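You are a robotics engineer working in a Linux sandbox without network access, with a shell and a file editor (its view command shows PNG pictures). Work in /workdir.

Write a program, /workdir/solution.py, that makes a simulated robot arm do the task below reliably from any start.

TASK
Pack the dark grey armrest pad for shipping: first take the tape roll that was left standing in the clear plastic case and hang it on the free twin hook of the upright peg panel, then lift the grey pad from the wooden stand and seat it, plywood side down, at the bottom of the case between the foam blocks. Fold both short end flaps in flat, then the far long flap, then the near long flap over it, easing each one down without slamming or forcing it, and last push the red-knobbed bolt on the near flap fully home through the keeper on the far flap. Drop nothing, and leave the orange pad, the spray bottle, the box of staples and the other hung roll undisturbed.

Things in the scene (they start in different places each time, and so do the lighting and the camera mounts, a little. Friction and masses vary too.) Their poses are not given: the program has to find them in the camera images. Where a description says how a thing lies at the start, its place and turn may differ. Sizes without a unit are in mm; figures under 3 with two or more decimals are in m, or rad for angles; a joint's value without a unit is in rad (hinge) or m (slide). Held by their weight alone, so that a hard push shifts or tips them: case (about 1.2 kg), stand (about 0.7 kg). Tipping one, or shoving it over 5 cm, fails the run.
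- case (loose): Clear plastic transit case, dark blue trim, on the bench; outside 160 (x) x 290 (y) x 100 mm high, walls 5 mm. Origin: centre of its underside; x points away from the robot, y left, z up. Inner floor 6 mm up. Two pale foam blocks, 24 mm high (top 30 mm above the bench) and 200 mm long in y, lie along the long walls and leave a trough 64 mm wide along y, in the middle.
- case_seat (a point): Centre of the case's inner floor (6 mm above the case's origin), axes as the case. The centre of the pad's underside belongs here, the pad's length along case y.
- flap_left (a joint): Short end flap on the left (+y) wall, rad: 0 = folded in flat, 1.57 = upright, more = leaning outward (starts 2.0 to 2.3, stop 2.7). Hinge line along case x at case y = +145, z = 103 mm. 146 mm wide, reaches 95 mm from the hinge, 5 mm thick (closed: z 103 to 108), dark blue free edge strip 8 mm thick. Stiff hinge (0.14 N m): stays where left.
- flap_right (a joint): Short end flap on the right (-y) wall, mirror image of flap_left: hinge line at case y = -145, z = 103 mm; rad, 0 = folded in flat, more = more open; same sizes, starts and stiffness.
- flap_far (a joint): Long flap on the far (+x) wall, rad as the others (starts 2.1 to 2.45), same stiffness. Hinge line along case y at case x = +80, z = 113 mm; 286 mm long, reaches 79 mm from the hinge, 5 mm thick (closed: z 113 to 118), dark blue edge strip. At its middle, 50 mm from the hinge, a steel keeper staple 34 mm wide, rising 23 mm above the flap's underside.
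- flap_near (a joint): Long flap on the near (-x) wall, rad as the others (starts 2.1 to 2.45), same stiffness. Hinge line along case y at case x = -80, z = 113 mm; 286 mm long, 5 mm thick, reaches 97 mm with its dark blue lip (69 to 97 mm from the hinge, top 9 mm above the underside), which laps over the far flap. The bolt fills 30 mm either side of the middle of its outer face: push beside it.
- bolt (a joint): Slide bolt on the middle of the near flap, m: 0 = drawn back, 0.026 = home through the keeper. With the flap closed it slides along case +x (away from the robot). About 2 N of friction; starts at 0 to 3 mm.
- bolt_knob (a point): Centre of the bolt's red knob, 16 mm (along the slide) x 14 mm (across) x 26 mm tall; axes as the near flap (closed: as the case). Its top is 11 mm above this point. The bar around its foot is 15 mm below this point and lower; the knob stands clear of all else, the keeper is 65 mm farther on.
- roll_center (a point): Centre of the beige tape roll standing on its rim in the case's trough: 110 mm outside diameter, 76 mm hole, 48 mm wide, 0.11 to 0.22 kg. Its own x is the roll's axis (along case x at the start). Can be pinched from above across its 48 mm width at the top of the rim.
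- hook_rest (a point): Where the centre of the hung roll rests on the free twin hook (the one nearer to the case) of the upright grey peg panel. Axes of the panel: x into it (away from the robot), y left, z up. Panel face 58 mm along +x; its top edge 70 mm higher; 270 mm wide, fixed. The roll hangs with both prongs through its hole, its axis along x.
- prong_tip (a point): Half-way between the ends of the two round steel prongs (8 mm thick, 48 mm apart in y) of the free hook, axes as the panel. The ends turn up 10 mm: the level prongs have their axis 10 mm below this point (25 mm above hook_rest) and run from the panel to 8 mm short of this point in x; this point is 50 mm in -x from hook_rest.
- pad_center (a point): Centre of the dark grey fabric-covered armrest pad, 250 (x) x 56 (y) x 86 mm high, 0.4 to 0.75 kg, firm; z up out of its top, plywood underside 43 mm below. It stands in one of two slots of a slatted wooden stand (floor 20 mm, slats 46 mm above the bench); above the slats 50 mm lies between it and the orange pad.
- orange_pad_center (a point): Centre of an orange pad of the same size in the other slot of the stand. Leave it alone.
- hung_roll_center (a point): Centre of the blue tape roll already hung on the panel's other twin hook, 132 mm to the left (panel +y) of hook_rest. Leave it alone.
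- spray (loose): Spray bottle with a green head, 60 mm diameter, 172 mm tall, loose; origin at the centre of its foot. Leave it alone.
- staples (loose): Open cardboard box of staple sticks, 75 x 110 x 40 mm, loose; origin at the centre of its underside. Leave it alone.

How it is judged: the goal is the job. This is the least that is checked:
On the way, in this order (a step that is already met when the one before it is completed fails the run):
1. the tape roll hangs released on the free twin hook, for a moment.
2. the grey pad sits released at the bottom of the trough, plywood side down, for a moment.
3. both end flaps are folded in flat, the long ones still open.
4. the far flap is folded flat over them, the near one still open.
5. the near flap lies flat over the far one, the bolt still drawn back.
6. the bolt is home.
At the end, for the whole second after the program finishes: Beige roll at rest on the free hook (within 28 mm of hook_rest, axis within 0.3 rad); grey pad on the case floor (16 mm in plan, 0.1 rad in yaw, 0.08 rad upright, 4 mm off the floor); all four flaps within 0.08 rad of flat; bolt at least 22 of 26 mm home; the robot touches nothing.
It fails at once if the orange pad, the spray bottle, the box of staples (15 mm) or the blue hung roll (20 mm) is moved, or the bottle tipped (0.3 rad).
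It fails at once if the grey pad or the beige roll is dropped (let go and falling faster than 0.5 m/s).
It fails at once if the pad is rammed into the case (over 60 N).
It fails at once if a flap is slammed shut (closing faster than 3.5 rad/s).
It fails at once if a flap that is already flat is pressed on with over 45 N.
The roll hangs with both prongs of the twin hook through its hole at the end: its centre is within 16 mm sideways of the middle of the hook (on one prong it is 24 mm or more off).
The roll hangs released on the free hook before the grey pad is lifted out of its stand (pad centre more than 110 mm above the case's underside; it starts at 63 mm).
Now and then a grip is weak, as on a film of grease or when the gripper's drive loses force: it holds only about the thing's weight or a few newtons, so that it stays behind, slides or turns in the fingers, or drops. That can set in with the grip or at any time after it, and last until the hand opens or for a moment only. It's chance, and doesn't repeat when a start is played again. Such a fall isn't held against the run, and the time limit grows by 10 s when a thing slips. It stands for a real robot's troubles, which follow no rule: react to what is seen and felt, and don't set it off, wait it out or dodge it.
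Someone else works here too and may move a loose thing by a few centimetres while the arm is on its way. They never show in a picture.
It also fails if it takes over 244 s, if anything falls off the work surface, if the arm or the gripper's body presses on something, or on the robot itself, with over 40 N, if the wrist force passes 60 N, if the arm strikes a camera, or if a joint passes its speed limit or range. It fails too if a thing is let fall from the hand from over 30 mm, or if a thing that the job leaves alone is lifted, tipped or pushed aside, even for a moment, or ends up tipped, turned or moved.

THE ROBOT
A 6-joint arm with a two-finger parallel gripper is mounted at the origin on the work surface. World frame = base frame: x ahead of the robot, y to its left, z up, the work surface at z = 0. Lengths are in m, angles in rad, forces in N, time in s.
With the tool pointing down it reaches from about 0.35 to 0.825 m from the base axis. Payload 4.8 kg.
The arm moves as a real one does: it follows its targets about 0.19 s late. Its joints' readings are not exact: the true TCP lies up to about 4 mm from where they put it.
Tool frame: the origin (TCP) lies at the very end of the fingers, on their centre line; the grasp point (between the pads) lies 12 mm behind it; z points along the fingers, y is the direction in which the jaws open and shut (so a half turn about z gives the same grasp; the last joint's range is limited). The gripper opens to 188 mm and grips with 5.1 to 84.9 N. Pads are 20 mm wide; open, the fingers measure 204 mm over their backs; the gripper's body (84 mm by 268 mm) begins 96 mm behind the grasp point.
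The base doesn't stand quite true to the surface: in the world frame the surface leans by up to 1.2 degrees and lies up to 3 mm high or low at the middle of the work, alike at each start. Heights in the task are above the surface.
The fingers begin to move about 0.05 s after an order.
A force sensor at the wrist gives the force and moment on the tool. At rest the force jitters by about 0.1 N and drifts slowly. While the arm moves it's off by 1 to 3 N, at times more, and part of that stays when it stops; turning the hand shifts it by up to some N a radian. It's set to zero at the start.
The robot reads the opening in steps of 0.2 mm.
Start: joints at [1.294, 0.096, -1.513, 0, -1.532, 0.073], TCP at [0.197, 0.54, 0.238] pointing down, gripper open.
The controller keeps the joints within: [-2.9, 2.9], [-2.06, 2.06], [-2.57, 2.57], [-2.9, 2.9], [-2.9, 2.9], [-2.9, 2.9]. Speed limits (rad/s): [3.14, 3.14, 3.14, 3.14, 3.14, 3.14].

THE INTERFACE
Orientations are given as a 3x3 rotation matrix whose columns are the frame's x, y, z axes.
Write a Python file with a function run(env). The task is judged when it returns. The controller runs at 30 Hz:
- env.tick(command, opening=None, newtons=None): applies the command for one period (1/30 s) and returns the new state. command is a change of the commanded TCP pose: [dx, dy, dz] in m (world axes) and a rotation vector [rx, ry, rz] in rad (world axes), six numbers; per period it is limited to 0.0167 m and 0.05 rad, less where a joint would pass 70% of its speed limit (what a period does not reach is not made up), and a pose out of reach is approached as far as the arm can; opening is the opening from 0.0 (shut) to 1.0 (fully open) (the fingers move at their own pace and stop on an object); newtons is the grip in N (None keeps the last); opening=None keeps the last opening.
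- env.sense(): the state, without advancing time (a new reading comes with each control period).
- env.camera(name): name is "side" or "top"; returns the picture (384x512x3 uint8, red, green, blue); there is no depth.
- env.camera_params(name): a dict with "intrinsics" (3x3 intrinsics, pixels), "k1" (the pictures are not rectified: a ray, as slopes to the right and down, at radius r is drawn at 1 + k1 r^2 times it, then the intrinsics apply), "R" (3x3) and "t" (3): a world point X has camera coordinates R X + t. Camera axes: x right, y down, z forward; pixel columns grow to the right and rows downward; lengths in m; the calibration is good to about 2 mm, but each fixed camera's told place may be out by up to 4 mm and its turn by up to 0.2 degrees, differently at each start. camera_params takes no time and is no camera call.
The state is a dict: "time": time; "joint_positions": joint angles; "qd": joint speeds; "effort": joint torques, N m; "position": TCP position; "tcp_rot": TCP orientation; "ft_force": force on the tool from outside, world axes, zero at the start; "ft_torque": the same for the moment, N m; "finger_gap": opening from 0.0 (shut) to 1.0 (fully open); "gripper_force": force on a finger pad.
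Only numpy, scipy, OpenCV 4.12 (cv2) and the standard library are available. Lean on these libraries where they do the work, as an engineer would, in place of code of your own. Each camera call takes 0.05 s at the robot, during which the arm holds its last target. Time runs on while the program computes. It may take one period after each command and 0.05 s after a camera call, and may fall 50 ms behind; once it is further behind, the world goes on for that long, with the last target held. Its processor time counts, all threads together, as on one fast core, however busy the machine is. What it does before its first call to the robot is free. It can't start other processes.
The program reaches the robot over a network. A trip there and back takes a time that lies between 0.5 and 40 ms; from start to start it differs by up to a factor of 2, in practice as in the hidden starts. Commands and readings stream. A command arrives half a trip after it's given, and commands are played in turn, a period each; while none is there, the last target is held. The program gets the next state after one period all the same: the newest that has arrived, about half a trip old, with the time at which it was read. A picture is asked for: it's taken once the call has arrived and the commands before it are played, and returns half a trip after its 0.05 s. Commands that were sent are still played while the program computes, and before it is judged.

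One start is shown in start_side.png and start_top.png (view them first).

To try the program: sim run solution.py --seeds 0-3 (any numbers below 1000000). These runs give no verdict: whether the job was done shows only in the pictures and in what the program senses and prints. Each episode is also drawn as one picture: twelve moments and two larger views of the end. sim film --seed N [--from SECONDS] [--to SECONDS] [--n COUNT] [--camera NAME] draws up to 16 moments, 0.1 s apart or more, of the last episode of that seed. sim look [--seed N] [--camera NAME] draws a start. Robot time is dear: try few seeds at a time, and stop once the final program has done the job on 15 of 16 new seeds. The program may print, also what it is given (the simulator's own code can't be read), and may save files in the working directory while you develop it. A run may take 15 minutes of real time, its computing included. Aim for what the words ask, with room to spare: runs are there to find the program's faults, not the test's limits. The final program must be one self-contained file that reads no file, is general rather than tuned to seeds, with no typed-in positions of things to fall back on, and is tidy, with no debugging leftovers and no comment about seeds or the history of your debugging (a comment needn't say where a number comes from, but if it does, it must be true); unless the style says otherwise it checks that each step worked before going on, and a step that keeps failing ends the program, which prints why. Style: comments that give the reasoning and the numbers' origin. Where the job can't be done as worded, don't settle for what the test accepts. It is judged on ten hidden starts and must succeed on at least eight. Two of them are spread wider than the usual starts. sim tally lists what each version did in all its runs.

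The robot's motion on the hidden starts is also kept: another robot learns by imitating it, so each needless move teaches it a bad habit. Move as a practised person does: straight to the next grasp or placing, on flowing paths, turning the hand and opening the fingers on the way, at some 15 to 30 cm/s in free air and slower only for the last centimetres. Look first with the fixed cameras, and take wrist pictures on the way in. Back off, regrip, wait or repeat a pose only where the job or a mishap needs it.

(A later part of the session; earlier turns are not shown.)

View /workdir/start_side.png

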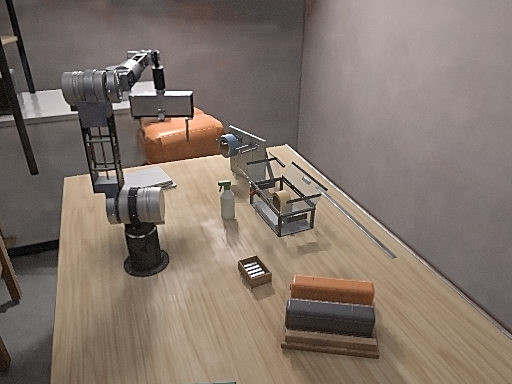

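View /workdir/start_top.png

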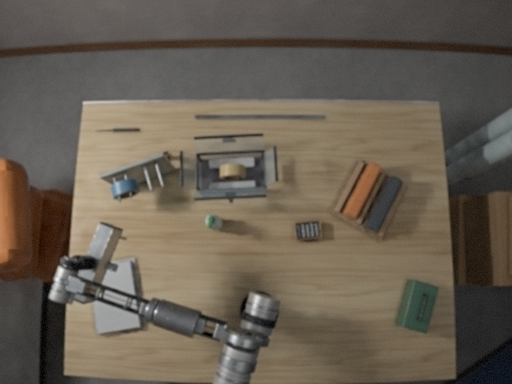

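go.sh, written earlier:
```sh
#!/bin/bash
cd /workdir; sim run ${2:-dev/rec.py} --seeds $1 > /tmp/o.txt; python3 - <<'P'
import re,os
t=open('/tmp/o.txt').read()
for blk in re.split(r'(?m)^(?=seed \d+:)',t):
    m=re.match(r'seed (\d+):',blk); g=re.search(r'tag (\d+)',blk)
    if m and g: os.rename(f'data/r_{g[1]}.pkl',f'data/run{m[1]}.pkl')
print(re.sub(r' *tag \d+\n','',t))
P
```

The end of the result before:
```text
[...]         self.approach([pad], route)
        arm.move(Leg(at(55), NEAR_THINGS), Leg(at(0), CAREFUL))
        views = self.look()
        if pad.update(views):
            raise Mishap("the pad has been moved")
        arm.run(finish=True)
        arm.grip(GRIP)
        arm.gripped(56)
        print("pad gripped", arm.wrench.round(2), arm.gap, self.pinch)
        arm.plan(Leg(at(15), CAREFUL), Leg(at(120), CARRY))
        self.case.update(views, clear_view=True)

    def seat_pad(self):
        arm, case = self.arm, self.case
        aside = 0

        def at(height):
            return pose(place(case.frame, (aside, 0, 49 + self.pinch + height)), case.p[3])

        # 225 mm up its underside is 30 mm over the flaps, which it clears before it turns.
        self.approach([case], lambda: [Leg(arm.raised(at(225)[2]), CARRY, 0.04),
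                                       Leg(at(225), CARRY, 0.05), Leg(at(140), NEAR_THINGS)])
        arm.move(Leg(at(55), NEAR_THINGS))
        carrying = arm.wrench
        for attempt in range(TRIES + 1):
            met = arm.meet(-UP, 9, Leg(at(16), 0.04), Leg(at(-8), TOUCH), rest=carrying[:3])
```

```bash
cd /workdir && sed -n 1000,1140p solution.py; cat dev/rec.py; cat dev/drop.py; cat dev/go.sh; cat dev/fallen.py; cat dev/replay.py; cat dev/plot.py
```

View /workdir/start_side.png

View /workdir/start_top.png

```text
            met = arm.meet(-UP, 9, Leg(at(16), 0.04), Leg(at(-8), TOUCH), rest=carrying[:3])
            height = (arm.position - at(0)[:3])[2] / MM
            print("seated", met, within(case.frame, arm.position).round(1), round(height, 1), arm.wrench.round(2))
            if height < 18:
                break
            raise Mishap("the pad did not reach the floor")
        self.at_seat()
        arm.open(80)
        arm.wait(0.1)
        arm.move(Leg(at(40), NEAR_THINGS), Leg(at(60), FREE))

    def at_seat(self):
        pass

    def move_pad(self, again):
        if not self.arm.held:
            self.take_pad()
        self.seat_pad()

    # The flaps and the bolt

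    def obstacles(self):
        """Plan outlines of the tall things round the case: bottle, panel, its brace, hung roll."""
        ring = drum(35, 0)[::6, [1, 2, 0]] * MM + self.bottle
        panel = np.vstack([row((58, -69), (58, 201), 20), row((58, -69), (150, -69), 8),
                           grid((-24, 0, 24), (-55, -25, 0)), grid([-50], (-24, 24))])
        return np.vstack([ring, place(self.hook.frame, np.c_[panel, np.zeros(len(panel))])])[:, :2]

    def push_flap(self, index, end, turned=False):
        """Swing a flap down to the angle `end` with the shut fingers; returns the poses on that arc."""
        arm, case, flap = self.arm, self.case, FLAPS[index]
        half = 10 if index in (LEFT, RIGHT) and not turned else 8     # of the fingers' thickness
        # The fingertips bear just inside the edge strip, or on the near flap's lip.
        radius, face = (flap.reach - 12, flap.edge) if index == NEAR else (flap.reach - 17, 5)

        def at(x, z, y):
            """The pose with the fingers' leading lower edge at (x, y, z) mm in the shut flap's frame."""
            position = place(flap_frame(case.frame, index, 0), (x - half, y, z))
            # Far out, tipping the hand keeps the elbow from straightening.
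            pitch = -np.clip((np.hypot(*position[:2]) - 0.78) * 3, 0, 0.25)
            return pose(position, case.p[3] - turned * np.pi / 2, pitch)

        def bearing(angle):
            """Where that edge is while the flap stands at this angle."""
            c, s = np.cos(angle), np.sin(angle)
            if angle < np.pi / 2:
                return radius * c - face * s, radius * s + face * c
            # Leaning out, the flap is pushed at its free edge by the fingers' side. They rise a
            # little faster than it does, so that their friction helps to lift it.
            return flap.reach * c - flap.edge * s, flap.reach * (s - 1) + radius + (flap.edge + 14) * c

        def room(y):
            outside = at(bearing(case.p[4 + index])[0] - 18, 0, y)
            return min(np.linalg.norm(self.obstacles() - outside[:2], axis=1).min(), 0.06)

        # Beside the keeper and the bolt; the first place with room for the fingers is taken.
        y = max({FAR: (-45, 45), NEAR: (-52, 52)}.get(index, (0, -45, 45)), key=room)

        def route():
            angle = case.p[4 + index]
            x, top = bearing(angle)[0], flap.reach * np.sin(angle)
            over = max(top + 28, 45)
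            clear = arm.raised(max(arm.lead[2] + 0.02, 0.14))
            inside, outside = at(x + 2 * half + 15, over, y), at(x - 20, over, y)
            if np.linalg.norm((inside - clear)[:2]) > 0.3 or self.lost:
                clear, inside = arm.raised(0.285), inside + pose(0.02 * UP, 0)
            return [Leg(clear, NEAR_THINGS, 0.02), Leg(inside, FREE, 0.03), Leg(outside, NEAR_THINGS, 0.015),
                    Leg(at(x - 20, top + 6, y), NEAR_THINGS)]

        arm.plan(*route())
        arm.run(until=lambda: arm.position[2] > 0.11)     # out from beside the pad
        arm.open(0)
        self.approach([case], route, early=14)
        angle = case.p[4 + index]
        x, z = bearing(angle)
        # 0.1 m/s swings it at 1.3 to 1.7 rad/s, under half the rate that counts as slamming.
        arc = [Leg(at(*bearing(a), y), 0.1) for a in np.r_[np.arange(angle, end, -0.1)[1:], end]]
        arm.move(Leg(at(x - 16, z - 6, y), NEAR_THINGS), Leg(at(x, z, y), CAREFUL), *arc)
        case.p[4 + index] = end
        return lambda angle: at(*bearing(angle), y)

    def fold(self, again, index):
        arm, case = self.arm, self.case
        self.lost = again
        if again:
            arm.move(Leg(arm.raised(0.25), NEAR_THINGS), finish=True)
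            case.p[4 + index] = flap_angle(self.look(), case.p, index, 0.2)
        on_arc = self.push_flap(index, 0.3)
        # The hinge resists with 2 N, so 7 N is its stop. The height there tells whether it is flat.
        met = arm.meet(-UP, 7, Leg(on_arc(0.15), 0.05), Leg(on_arc(0), TOUCH), Leg(on_arc(-0.09), TOUCH),
                       rest=np.zeros(3))
        height = (arm.position - on_arc(0)[:3])[2] / MM
        print(FLAPS[index].name, met, round(height, 1), arm.wrench.round(2))
        if not met or abs(height) > 4:
            raise Mishap(f"the finger stopped {height:.0f} mm from where the flap lies flat")
        case.p[4 + index] = 0

    def see_knob(self, views):
        """The red knob's place on the shut case, mm."""
        spot, score = find_spot(views, lambda view: np.clip(view.red - 0.12, 0, 0.1) * 10, 146,
                                self.case.p[:2], (0.07, 0.05))
        print("knob", within(self.case.frame, spot).round(1), score)
        return within(self.case.frame, spot)

    def shoot_bolt(self, again):
        arm, case = self.arm, self.case
        forward = case.frame[:3, 0]

        def at(x, y, z):
            return pose(place(case.frame, (x, y, z)), case.p[3])

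        # The knob's centre starts at x = -35 (65 mm short of the keeper) and ends at -9; the
        # fingers' centre is 16 mm behind it. Their tips pass 12 mm over the bar.
        self.approach([case], lambda: [Leg(arm.raised(0.15), NEAR_THINGS, 0.025),
                                       Leg(at(-70, -22, 156), NEAR_THINGS)], early=30)
        arm.move(Leg(at(-70, 0, 143), CAREFUL, 0.01), Leg(at(-60, 0, 143), CAREFUL))
        met = arm.meet(forward, 6, Leg(at(-35, 0, 143), 0.04), Leg(at(-14, 0, 143), TOUCH), rest=np.zeros(3))
        short = -25 - within(case.frame, arm.position)[0]
        print("bolt", met, within(case.frame, arm.position).round(1), arm.wrench.round(2))
        arm.move(Leg(arm.shifted(-0.012 * forward), CAREFUL, 0.008), Leg(at(-60, 0, 215), NEAR_THINGS), finish=True)
        self.see_knob(self.look())
        if not met or short > 3.5:
            raise Mishap(f"the bolt stopped {short:.0f} mm short of home")


def run(env):
    job = Job(env)
    try:
        job.survey()
        job.persist("hang the roll", job.move_roll)
        job.persist("seat the pad", job.move_pad)
        for index in (RIGHT, LEFT, FAR, NEAR):
            job.persist(f"fold the {FLAPS[index].name} flap", job.fold, index)
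        job.persist("shoot the bolt", job.shoot_bolt)
        print(f"Packed in {job.arm.time:.1f} s.")
    except Mishap as mishap:
        print(f"Stopped at {job.arm.time:.1f} s: {mishap}")
        job.arm.held = None
        job.arm.halt()
        job.arm.wait(1)
        job.look()
"""Development wrapper: runs solution.py and records everything it sent and sensed."""
import sys,time,pickle,traceback,importlib.util,builtins
import numpy as np
sp=importlib.util.spec_from_file_location('S','/workdir/solution.py'); S=importlib.util.module_from_spec(sp); sp.loader.exec_module(S)
PROBE=True
class Proxy:
    def __init__(s,env): s.env=env; s.log=[]; s.shots=[]; s.ev=[]; s.t=0
    def sense(s): return s.env.sense()
    def camera_params(s,n): return s.env.camera_params(n)
    def tick(s,c,o=None,n=None):
        st=s.env.tick(c,o,n); s.log.append(dict(st,c=np.array(c),o=o)); s.t=st['time']; return st
    def camera(s,n):
        a=s.env.sense(); im=s.env.camera(n); s.shots.append(dict(n=n,im=im,a=a,b=s.env.sense())); return im
def run(env):
    px=Proxy(env); s0=env.sense()
    def wrap(name):
        f=getattr(S,name)
        def g(*a,**k):
            r=f(*a,**k); px.ev.append((px.t,name,tuple(r) if isinstance(r,tuple) else r,len(px.shots))); return r
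        setattr(S,name,g)
    for n in dir(S):
        if n=='calibrate': wrap(n)
    def wrapm(name):
        f=getattr(S.Job,name)
        def g(self,*a,**k):
            px.ev.append((px.t,'>'+name,[x for x in a if isinstance(x,int)],len(px.shots))); return f(self,*a,**k)
        setattr(S.Job,name,g)
    for n in('take_roll','hang_roll','take_pad','seat_pad','fold','shoot_bolt'): wrapm(n)
    ofit=S.Thing.fit
    def tfit(self,views,start):
        r=ofit(self,views,start); px.ev.append((px.t,self.model.name,(r.p.copy(),r.quality,r.cov),len(px.shots))); return r
    S.Thing.fit=tfit
    oslip=S.Slip.__init__
    def probe(job):
        arm=job.arm; x=job.case.frame[:3,0]; p=arm.shifted(0.007*S.UP); arm.move(S.Leg(p,0.05),finish=True); rest=arm.wrench[:3]; out=[]
        for sg in(1,-1):
            arm.meet(sg*x,2.5,S.Leg(p+np.r_[sg*0.016*x,0,0,0],0.012),rest=rest); out.append(S.within(job.case.frame,arm.position)[0])
        arm.move(S.Leg(p,0.03)); arm.meet(-S.UP,9,S.Leg(p-np.r_[0.02*S.UP,0,0,0],0.025),rest=rest)
        builtins.print('TROUGH centre %.1f play %.1f'%(np.mean(out),out[0]-out[1]))
    if PROBE: S.Job.at_seat=probe
    S.print=lambda *a:builtins.print('%.1f'%px.t,*a)
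    try: S.run(px)
    except Exception: builtins.print(traceback.format_exc())
    finally:
        tag='%d'%(time.time()*1e6%1e12); builtins.print('tag',tag)
        pickle.dump(dict(log=px.log,shots=px.shots,ev=px.ev,s0=s0,top_p=env.camera_params('top'),side_p=env.camera_params('side')),open('/workdir/data/r_%s.pkl'%tag,'wb'))
"""Development: lets the thing go in mid-carry, parks and photographs where it landed."""
import sys; sys.path.insert(0,'/workdir/dev')
import numpy as np, json, rec
S=rec.S
def run(env):
    cfg=json.load(open('/workdir/dev/drop.json')); rec.PROBE=False
    u=(env.camera_params('top')['t'][0]*1e6)%1; delay=cfg['lo']+u*(cfg['hi']-cfg['lo']); width=cfg['width']
    otick=env.tick; st=dict(t0=None,gap=1,done=False,t=0)
    class E:
        sense,camera,camera_params=map(staticmethod,(env.sense,env.camera,env.camera_params))
        def tick(s,c,o=None,n=None):
            if st['t0'] is not None and delay<st['t']-st['t0']<delay+0.3:
                o=(width+4)/188
                if not st['done']: st['done']=True; print('INJECT after %.2f at'%delay,st['p'].round(3))
            r=otick(c,o,n); st['t']=r['time']; st['p']=r['position']
            if st['t0'] is None and r['gripper_force']>30 and abs(r['finger_gap']*188-width)<3: st['t0']=r['time']
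            return r
    if cfg.get('stop'):
        def persist(job,what,step,*a):
            try: return step(False,*a)
            except S.Slip:
                arm=job.arm; arm.halt(); p=arm.raised(0.33); az=np.arctan2(p[1],p[0]); az+=0.65 if (az>0.45 or -0.35<az<0.1) else -0.65
                arm.open(80); arm.move(S.Leg(p,0.25,0.05),S.Leg(S.pose([0.5*np.cos(az),0.5*np.sin(az),0.33],p[3]),0.28),finish=True); raise
        S.Job.persist=persist
    rec.run(E())
#!/bin/bash
cd /workdir; sim run ${2:-dev/rec.py} --seeds $1 > /tmp/o.txt; python3 - <<'P'
import re,os
t=open('/tmp/o.txt').read()
for blk in re.split(r'(?m)^(?=seed \d+:)',t):
    m=re.match(r'seed (\d+):',blk); g=re.search(r'tag (\d+)',blk)
    if m and g: os.rename(f'data/r_{g[1]}.pkl',f'data/run{m[1]}.pkl')
print(re.sub(r' *tag \d+\n','',t))
P
from replay import *
from scipy.optimize import differential_evolution
S=module('/workdir/solution.py'); from scipy.spatial.transform import Rotation
MM=1e-3; row,grid,sample,place,within=S.row,S.grid,S.sample,S.place,S.within
Shape=S.namedtuple('Shape','points along faces length inside')
def prism(section,half,per_edge,inside):
    """edges of a prism along x"""
    a,b=section,np.roll(section,-1,axis=0); e=[]
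    side=np.c_[np.zeros(len(a)),(b-a)[:,::-1]*(1,-1)]; side/=np.linalg.norm(side,axis=1,keepdims=True)
    for i in range(len(a)):
        for start,end,faces in [((-half,*a[i]),(half,*a[i]),(side[i-1],side[i]))]+[((x*half,*a[i]),(x*half,*b[i]),(side[i],(x,0,0))) for x in(-1,1)]:
            P=row(start,end,int(np.linalg.norm(np.subtract(end,start))/per_edge)+2)
            e+=[((p+q)/2,q-p,faces) for p,q in zip(P,P[1:])]
    P,T,F=map(np.array,zip(*e)); return Shape(P,T,F,None,inside)
def circle(r,n): a=np.linspace(0,2*np.pi,n,endpoint=False); return r*np.c_[np.cos(a),np.sin(a)]
ROLLS=prism(circle(55.5,16),24,25,np.array([(x,*p) for x in(-15,15) for p in circle(42,8)]))
PADS=prism(np.array([(-25,-40),(25,-40),(25,40),(-25,40)]),122,28,np.array([(x,y,z) for x in row(-105,105,6) for y in(-14,14) for z in(-25,25)]))
def search(shape,views,maps,bounds,hole=False,seed=0,dbg=None):
    def cost(p):
        p=p.reshape(6,-1); R=Rotation.from_euler('ZYX',p[3:].T).as_matrix().swapaxes(1,2)*MM; c=p[:3].T[:,None]; total=0
        for v,(like,log) in zip(views,maps):
            px=lambda X:v.camera.project(X@R+c)
            eye=(v.camera.eye-c)@R.swapaxes(1,2)
            facing=np.einsum('nk,mfk->nmf',eye[:,0],shape.faces)>0; on=facing[...,0]!=facing[...,1]
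            a,b=px(shape.points-shape.along/2),px(shape.points+shape.along/2); mid=(a+b)/2; t=b-a; L=np.linalg.norm(t,axis=-1)
            n=t[...,::-1]*(1,-1)/(L[...,None]+1e-6); n*=np.sign(((mid-v.camera.project(c))*n).sum(-1,keepdims=True))*1.5
            contrast=0.5*(sample(like,mid-n)-sample(like,mid+n))+np.minimum(abs(sample(log,mid-n)-sample(log,mid+n))/0.25,1)*sample(v.fresh,mid)
            total=total+(contrast*L*on).sum(1)/(L*on).sum(1)+0.5*sample(like,px(shape.inside)).mean(1)
            if hole:
                face=24*np.sign(eye[...,:1])*[1,0,0]; ring=np.c_[np.zeros(16),circle(1,16)]
                q=px(face+46*ring); total=total+(np.clip((sample(log,q)-sample(log,px(face+29*ring)))/0.35,-0.5,1)*sample(v.fresh,q)).mean(1)*0.7
        return -total
    r=differential_evolution(cost,bounds,popsize=40,maxiter=110,mutation=(0.3,0.8),recombination=0.8,strategy='randtobest1bin',rng=seed,polish=False,vectorized=True,updating='deferred',tol=0.004)
    return r.x,-r.fun
def prep(views,refs,old,cloud,kind):
    out=[]
    for v,r in zip(views,refs):
        ch=np.maximum(abs(v.log-r.log)/0.25,abs(v.warm-r.warm)/0.4); ch=np.clip(cv2.GaussianBlur(ch,(0,0),1)*1.5-0.4,0,1)
        m=r.hidden.copy(); cv2.fillConvexPoly(m,cv2.convexHull(np.rint(v.camera.project(place(old,cloud*1.1))).astype(np.int32)),1); ch=np.maximum(ch,m)
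        col=np.clip((v.warm-0.3)/0.5,0,1)*np.clip((2.3-v.warm)/0.4,0,1) if kind=='r' else np.clip((0.75-v.warm)/0.4,0,1)*(np.clip((1.05-v.light)/0.25,0,1) if v.camera.name=='top' else 1)
        v.fresh=v.cue(cv2.dilate(ch,np.ones((5,5))),0.7)
        out.append((v.cue(col*(0.3+0.7*ch)-0.3,0.7),cv2.GaussianBlur(v.log,(0,0),0.7)))
    return out
def T6(p): T=np.eye(4); T[:3,:3]=Rotation.from_euler('ZYX',p[3:]).as_matrix(); T[:3,3]=p[:3]; return T
def show(views,maps,p,cloud,Z=3):
    o=[]
    for v,m in zip(views,maps):
        P=v.camera.project(place(T6(p),cloud)); c=P.mean(0).astype(int); lo=c-[48,38]; A=np.array([[Z,0,-lo[0]*Z],[0,Z,-lo[1]*Z]],float)
        im=cv2.warpAffine(np.ascontiguousarray(v.picture[:,:,::-1]),A,(96*Z,76*Z),flags=cv2.INTER_CUBIC)
        cv2.polylines(im,[cv2.convexHull(((P-lo)*Z).astype(np.int32))],True,(0,255,0),1,cv2.LINE_AA); o.append(im)
    return np.hstack(o)
if __name__=='__main__':
  ims=[]; no=lambda:None
  for s in range(int(sys.argv[1]),int(sys.argv[2])):
    d=load(s); L=looks(S,d); kind='r' if s<112 else 'p'; ks=[e[3] for e in d['ev'] if e[1]=='calibrate']
    [S.calibrate(v,.6) for v in L[0][1]]; [S.calibrate(v,.25) for v in L[ks[2]//2-1][1]]
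    ev=[e for e in d['ev'] if e[1]==('beige roll' if kind=='r' else 'grey pad')]; old=S.upright(ev[0][2][0])
    refs=L[0][1] if kind=='r' else L[ev[-1][3]//2-1][1]; vs=L[-1][1]; cloud=S.ROLL if kind=='r' else S.PAD
    g=np.array([l['gripper_force'] for l in d['log']]); at=d['log'][np.flatnonzero(g>4)[-1]]['position']
    maps=prep(vs,refs,old,cloud,kind); e=0.25
    for seed in(0,1):
        t=time.time(); p,sc=search(ROLLS if kind=='r' else PADS,vs,maps,[(at[0]-e,at[0]+e),(at[1]-e,at[1]+e),(0.02,0.19),(-2,2),(-1.7,1.7) if kind=='r' else(-.9,.9),(0,0) if kind=='r' else(-1.7,1.7)],kind=='r',seed)
        print(s,(p[:3]*1e3).round(),p[3:].round(2),'%.2f %.1fs'%(sc,time.time()-t),end=' | ')
        if seed==0: ims.append(show(vs,maps,p,cloud)); cv2.putText(ims[-1],str(s),(5,15),0,.5,(0,255,255),1)
    print()
  sheet(ims,'/tmp/a.png',3)
from dbg import *
def load(seed): return pickle.load(open(f'/workdir/data/run{seed}.pkl','rb'))
def looks(S,d,cams=None):
    cams=cams or {n:S.Camera(n,d[n+'_p']) for n in('top','side')}; off=d['s0']['joint_positions']-S.START_JOINTS; out=[]
    for i in range(0,len(d['shots'])-1,2):
        out.append((d['shots'][i]['a']['time'],[S.View(cams[s['n']],s['im'],S.link_frames((s['a']['joint_positions']+s['b']['joint_positions'])/2-off),s['b']['finger_gap']*188) for s in d['shots'][i:i+2]]))
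    return out
from dbg import *
def plot(seed,t0=0,t1=1e9,out='/tmp/plot.png'):
    d=pickle.load(open(f'/workdir/data/run{seed}.pkl','rb')); L=[l for l in d['log'] if t0<=l['time']<=t1]
    t=np.array([l['time'] for l in L]); P=np.array([l['position'] for l in L]); F=np.array([l['ft_force'] for l in L]); M=np.array([l['ft_torque'] for l in L])
    v=np.r_[0,np.linalg.norm(np.diff(P,axis=0),axis=1)/np.maximum(np.diff(t),1e-3)]
    rows=[('speed,z',np.c_[v,P[:,2]],0,0.35),('F',F,-12,16),('M',M,-1,1),('gap,sq',np.array([(l['finger_gap']*188,l['gripper_force']) for l in L]),0,100)]
    W,H=1900,240; im=np.full((H*len(rows),W,3),255,np.uint8); X=lambda tt:((np.asarray(tt)-t[0])/(t[-1]-t[0])*(W-60)+50).astype(int)
    for k,(n,Y,lo,hi) in enumerate(rows):
        fy=lambda y:(H*(k+1)-10-(np.clip(y,lo,hi)-lo)/(hi-lo)*(H-20)).astype(int)
        for y in np.linspace(lo,hi,8 if k<2 else 5): cv2.line(im,(50,int(fy(y))),(W,int(fy(y))),(220,220,220)); cv2.putText(im,'%.3g'%y,(2,int(fy(y))),0,.4,(0,0,0))
        for y,c in zip(Y.T,((0,0,255),(0,160,0),(255,0,0))): cv2.polylines(im,[np.c_[X(t),fy(y)].astype(np.int32)],False,c,1,cv2.LINE_AA)
        cv2.putText(im,n,(60,H*k+20),0,.5,(0,0,0))
    for tt in np.arange(np.ceil(t[0]),t[-1],1 if t[-1]-t[0]<30 else 2): cv2.putText(im,'%d'%tt,(int(X(tt))-5,H+8),0,.4,(0,0,0))
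    for s in d['shots']:
        if t0<=s['a']['time']<=t1: cv2.circle(im,(int(X(s['a']['time'])),8),3,(0,0,0),-1)
    for e in d['ev']:
        if e[1][0]=='>' and t0<=e[0]<=t1: cv2.line(im,(int(X(e[0])),0),(int(X(e[0])),H*4),(150,150,150)); cv2.putText(im,e[1],(int(X(e[0])),35),0,.45,(0,0,0))
    cv2.imwrite(out,im)
def events(seed):
    d=pickle.load(open(f'/workdir/data/run{seed}.pkl','rb'))
    for t,n,r,k in d['ev']:
        if n=='calibrate': print('%.1f'%t,n,r[0].round(2),'%.2f'%r[1])
        elif n[0]=='>': print('%.1f'%t,n,*r)
        elif r is None or not isinstance(r,tuple) or len(r)!=3: print('%.1f'%t,n,r)
        else: print('%.1f'%t,n,*(r[0]*1e3).round(1),'q%.2f'%r[1])
if __name__=='__main__':
    plot(sys.argv[1],*map(float,sys.argv[2:])); events(sys.argv[1])
```

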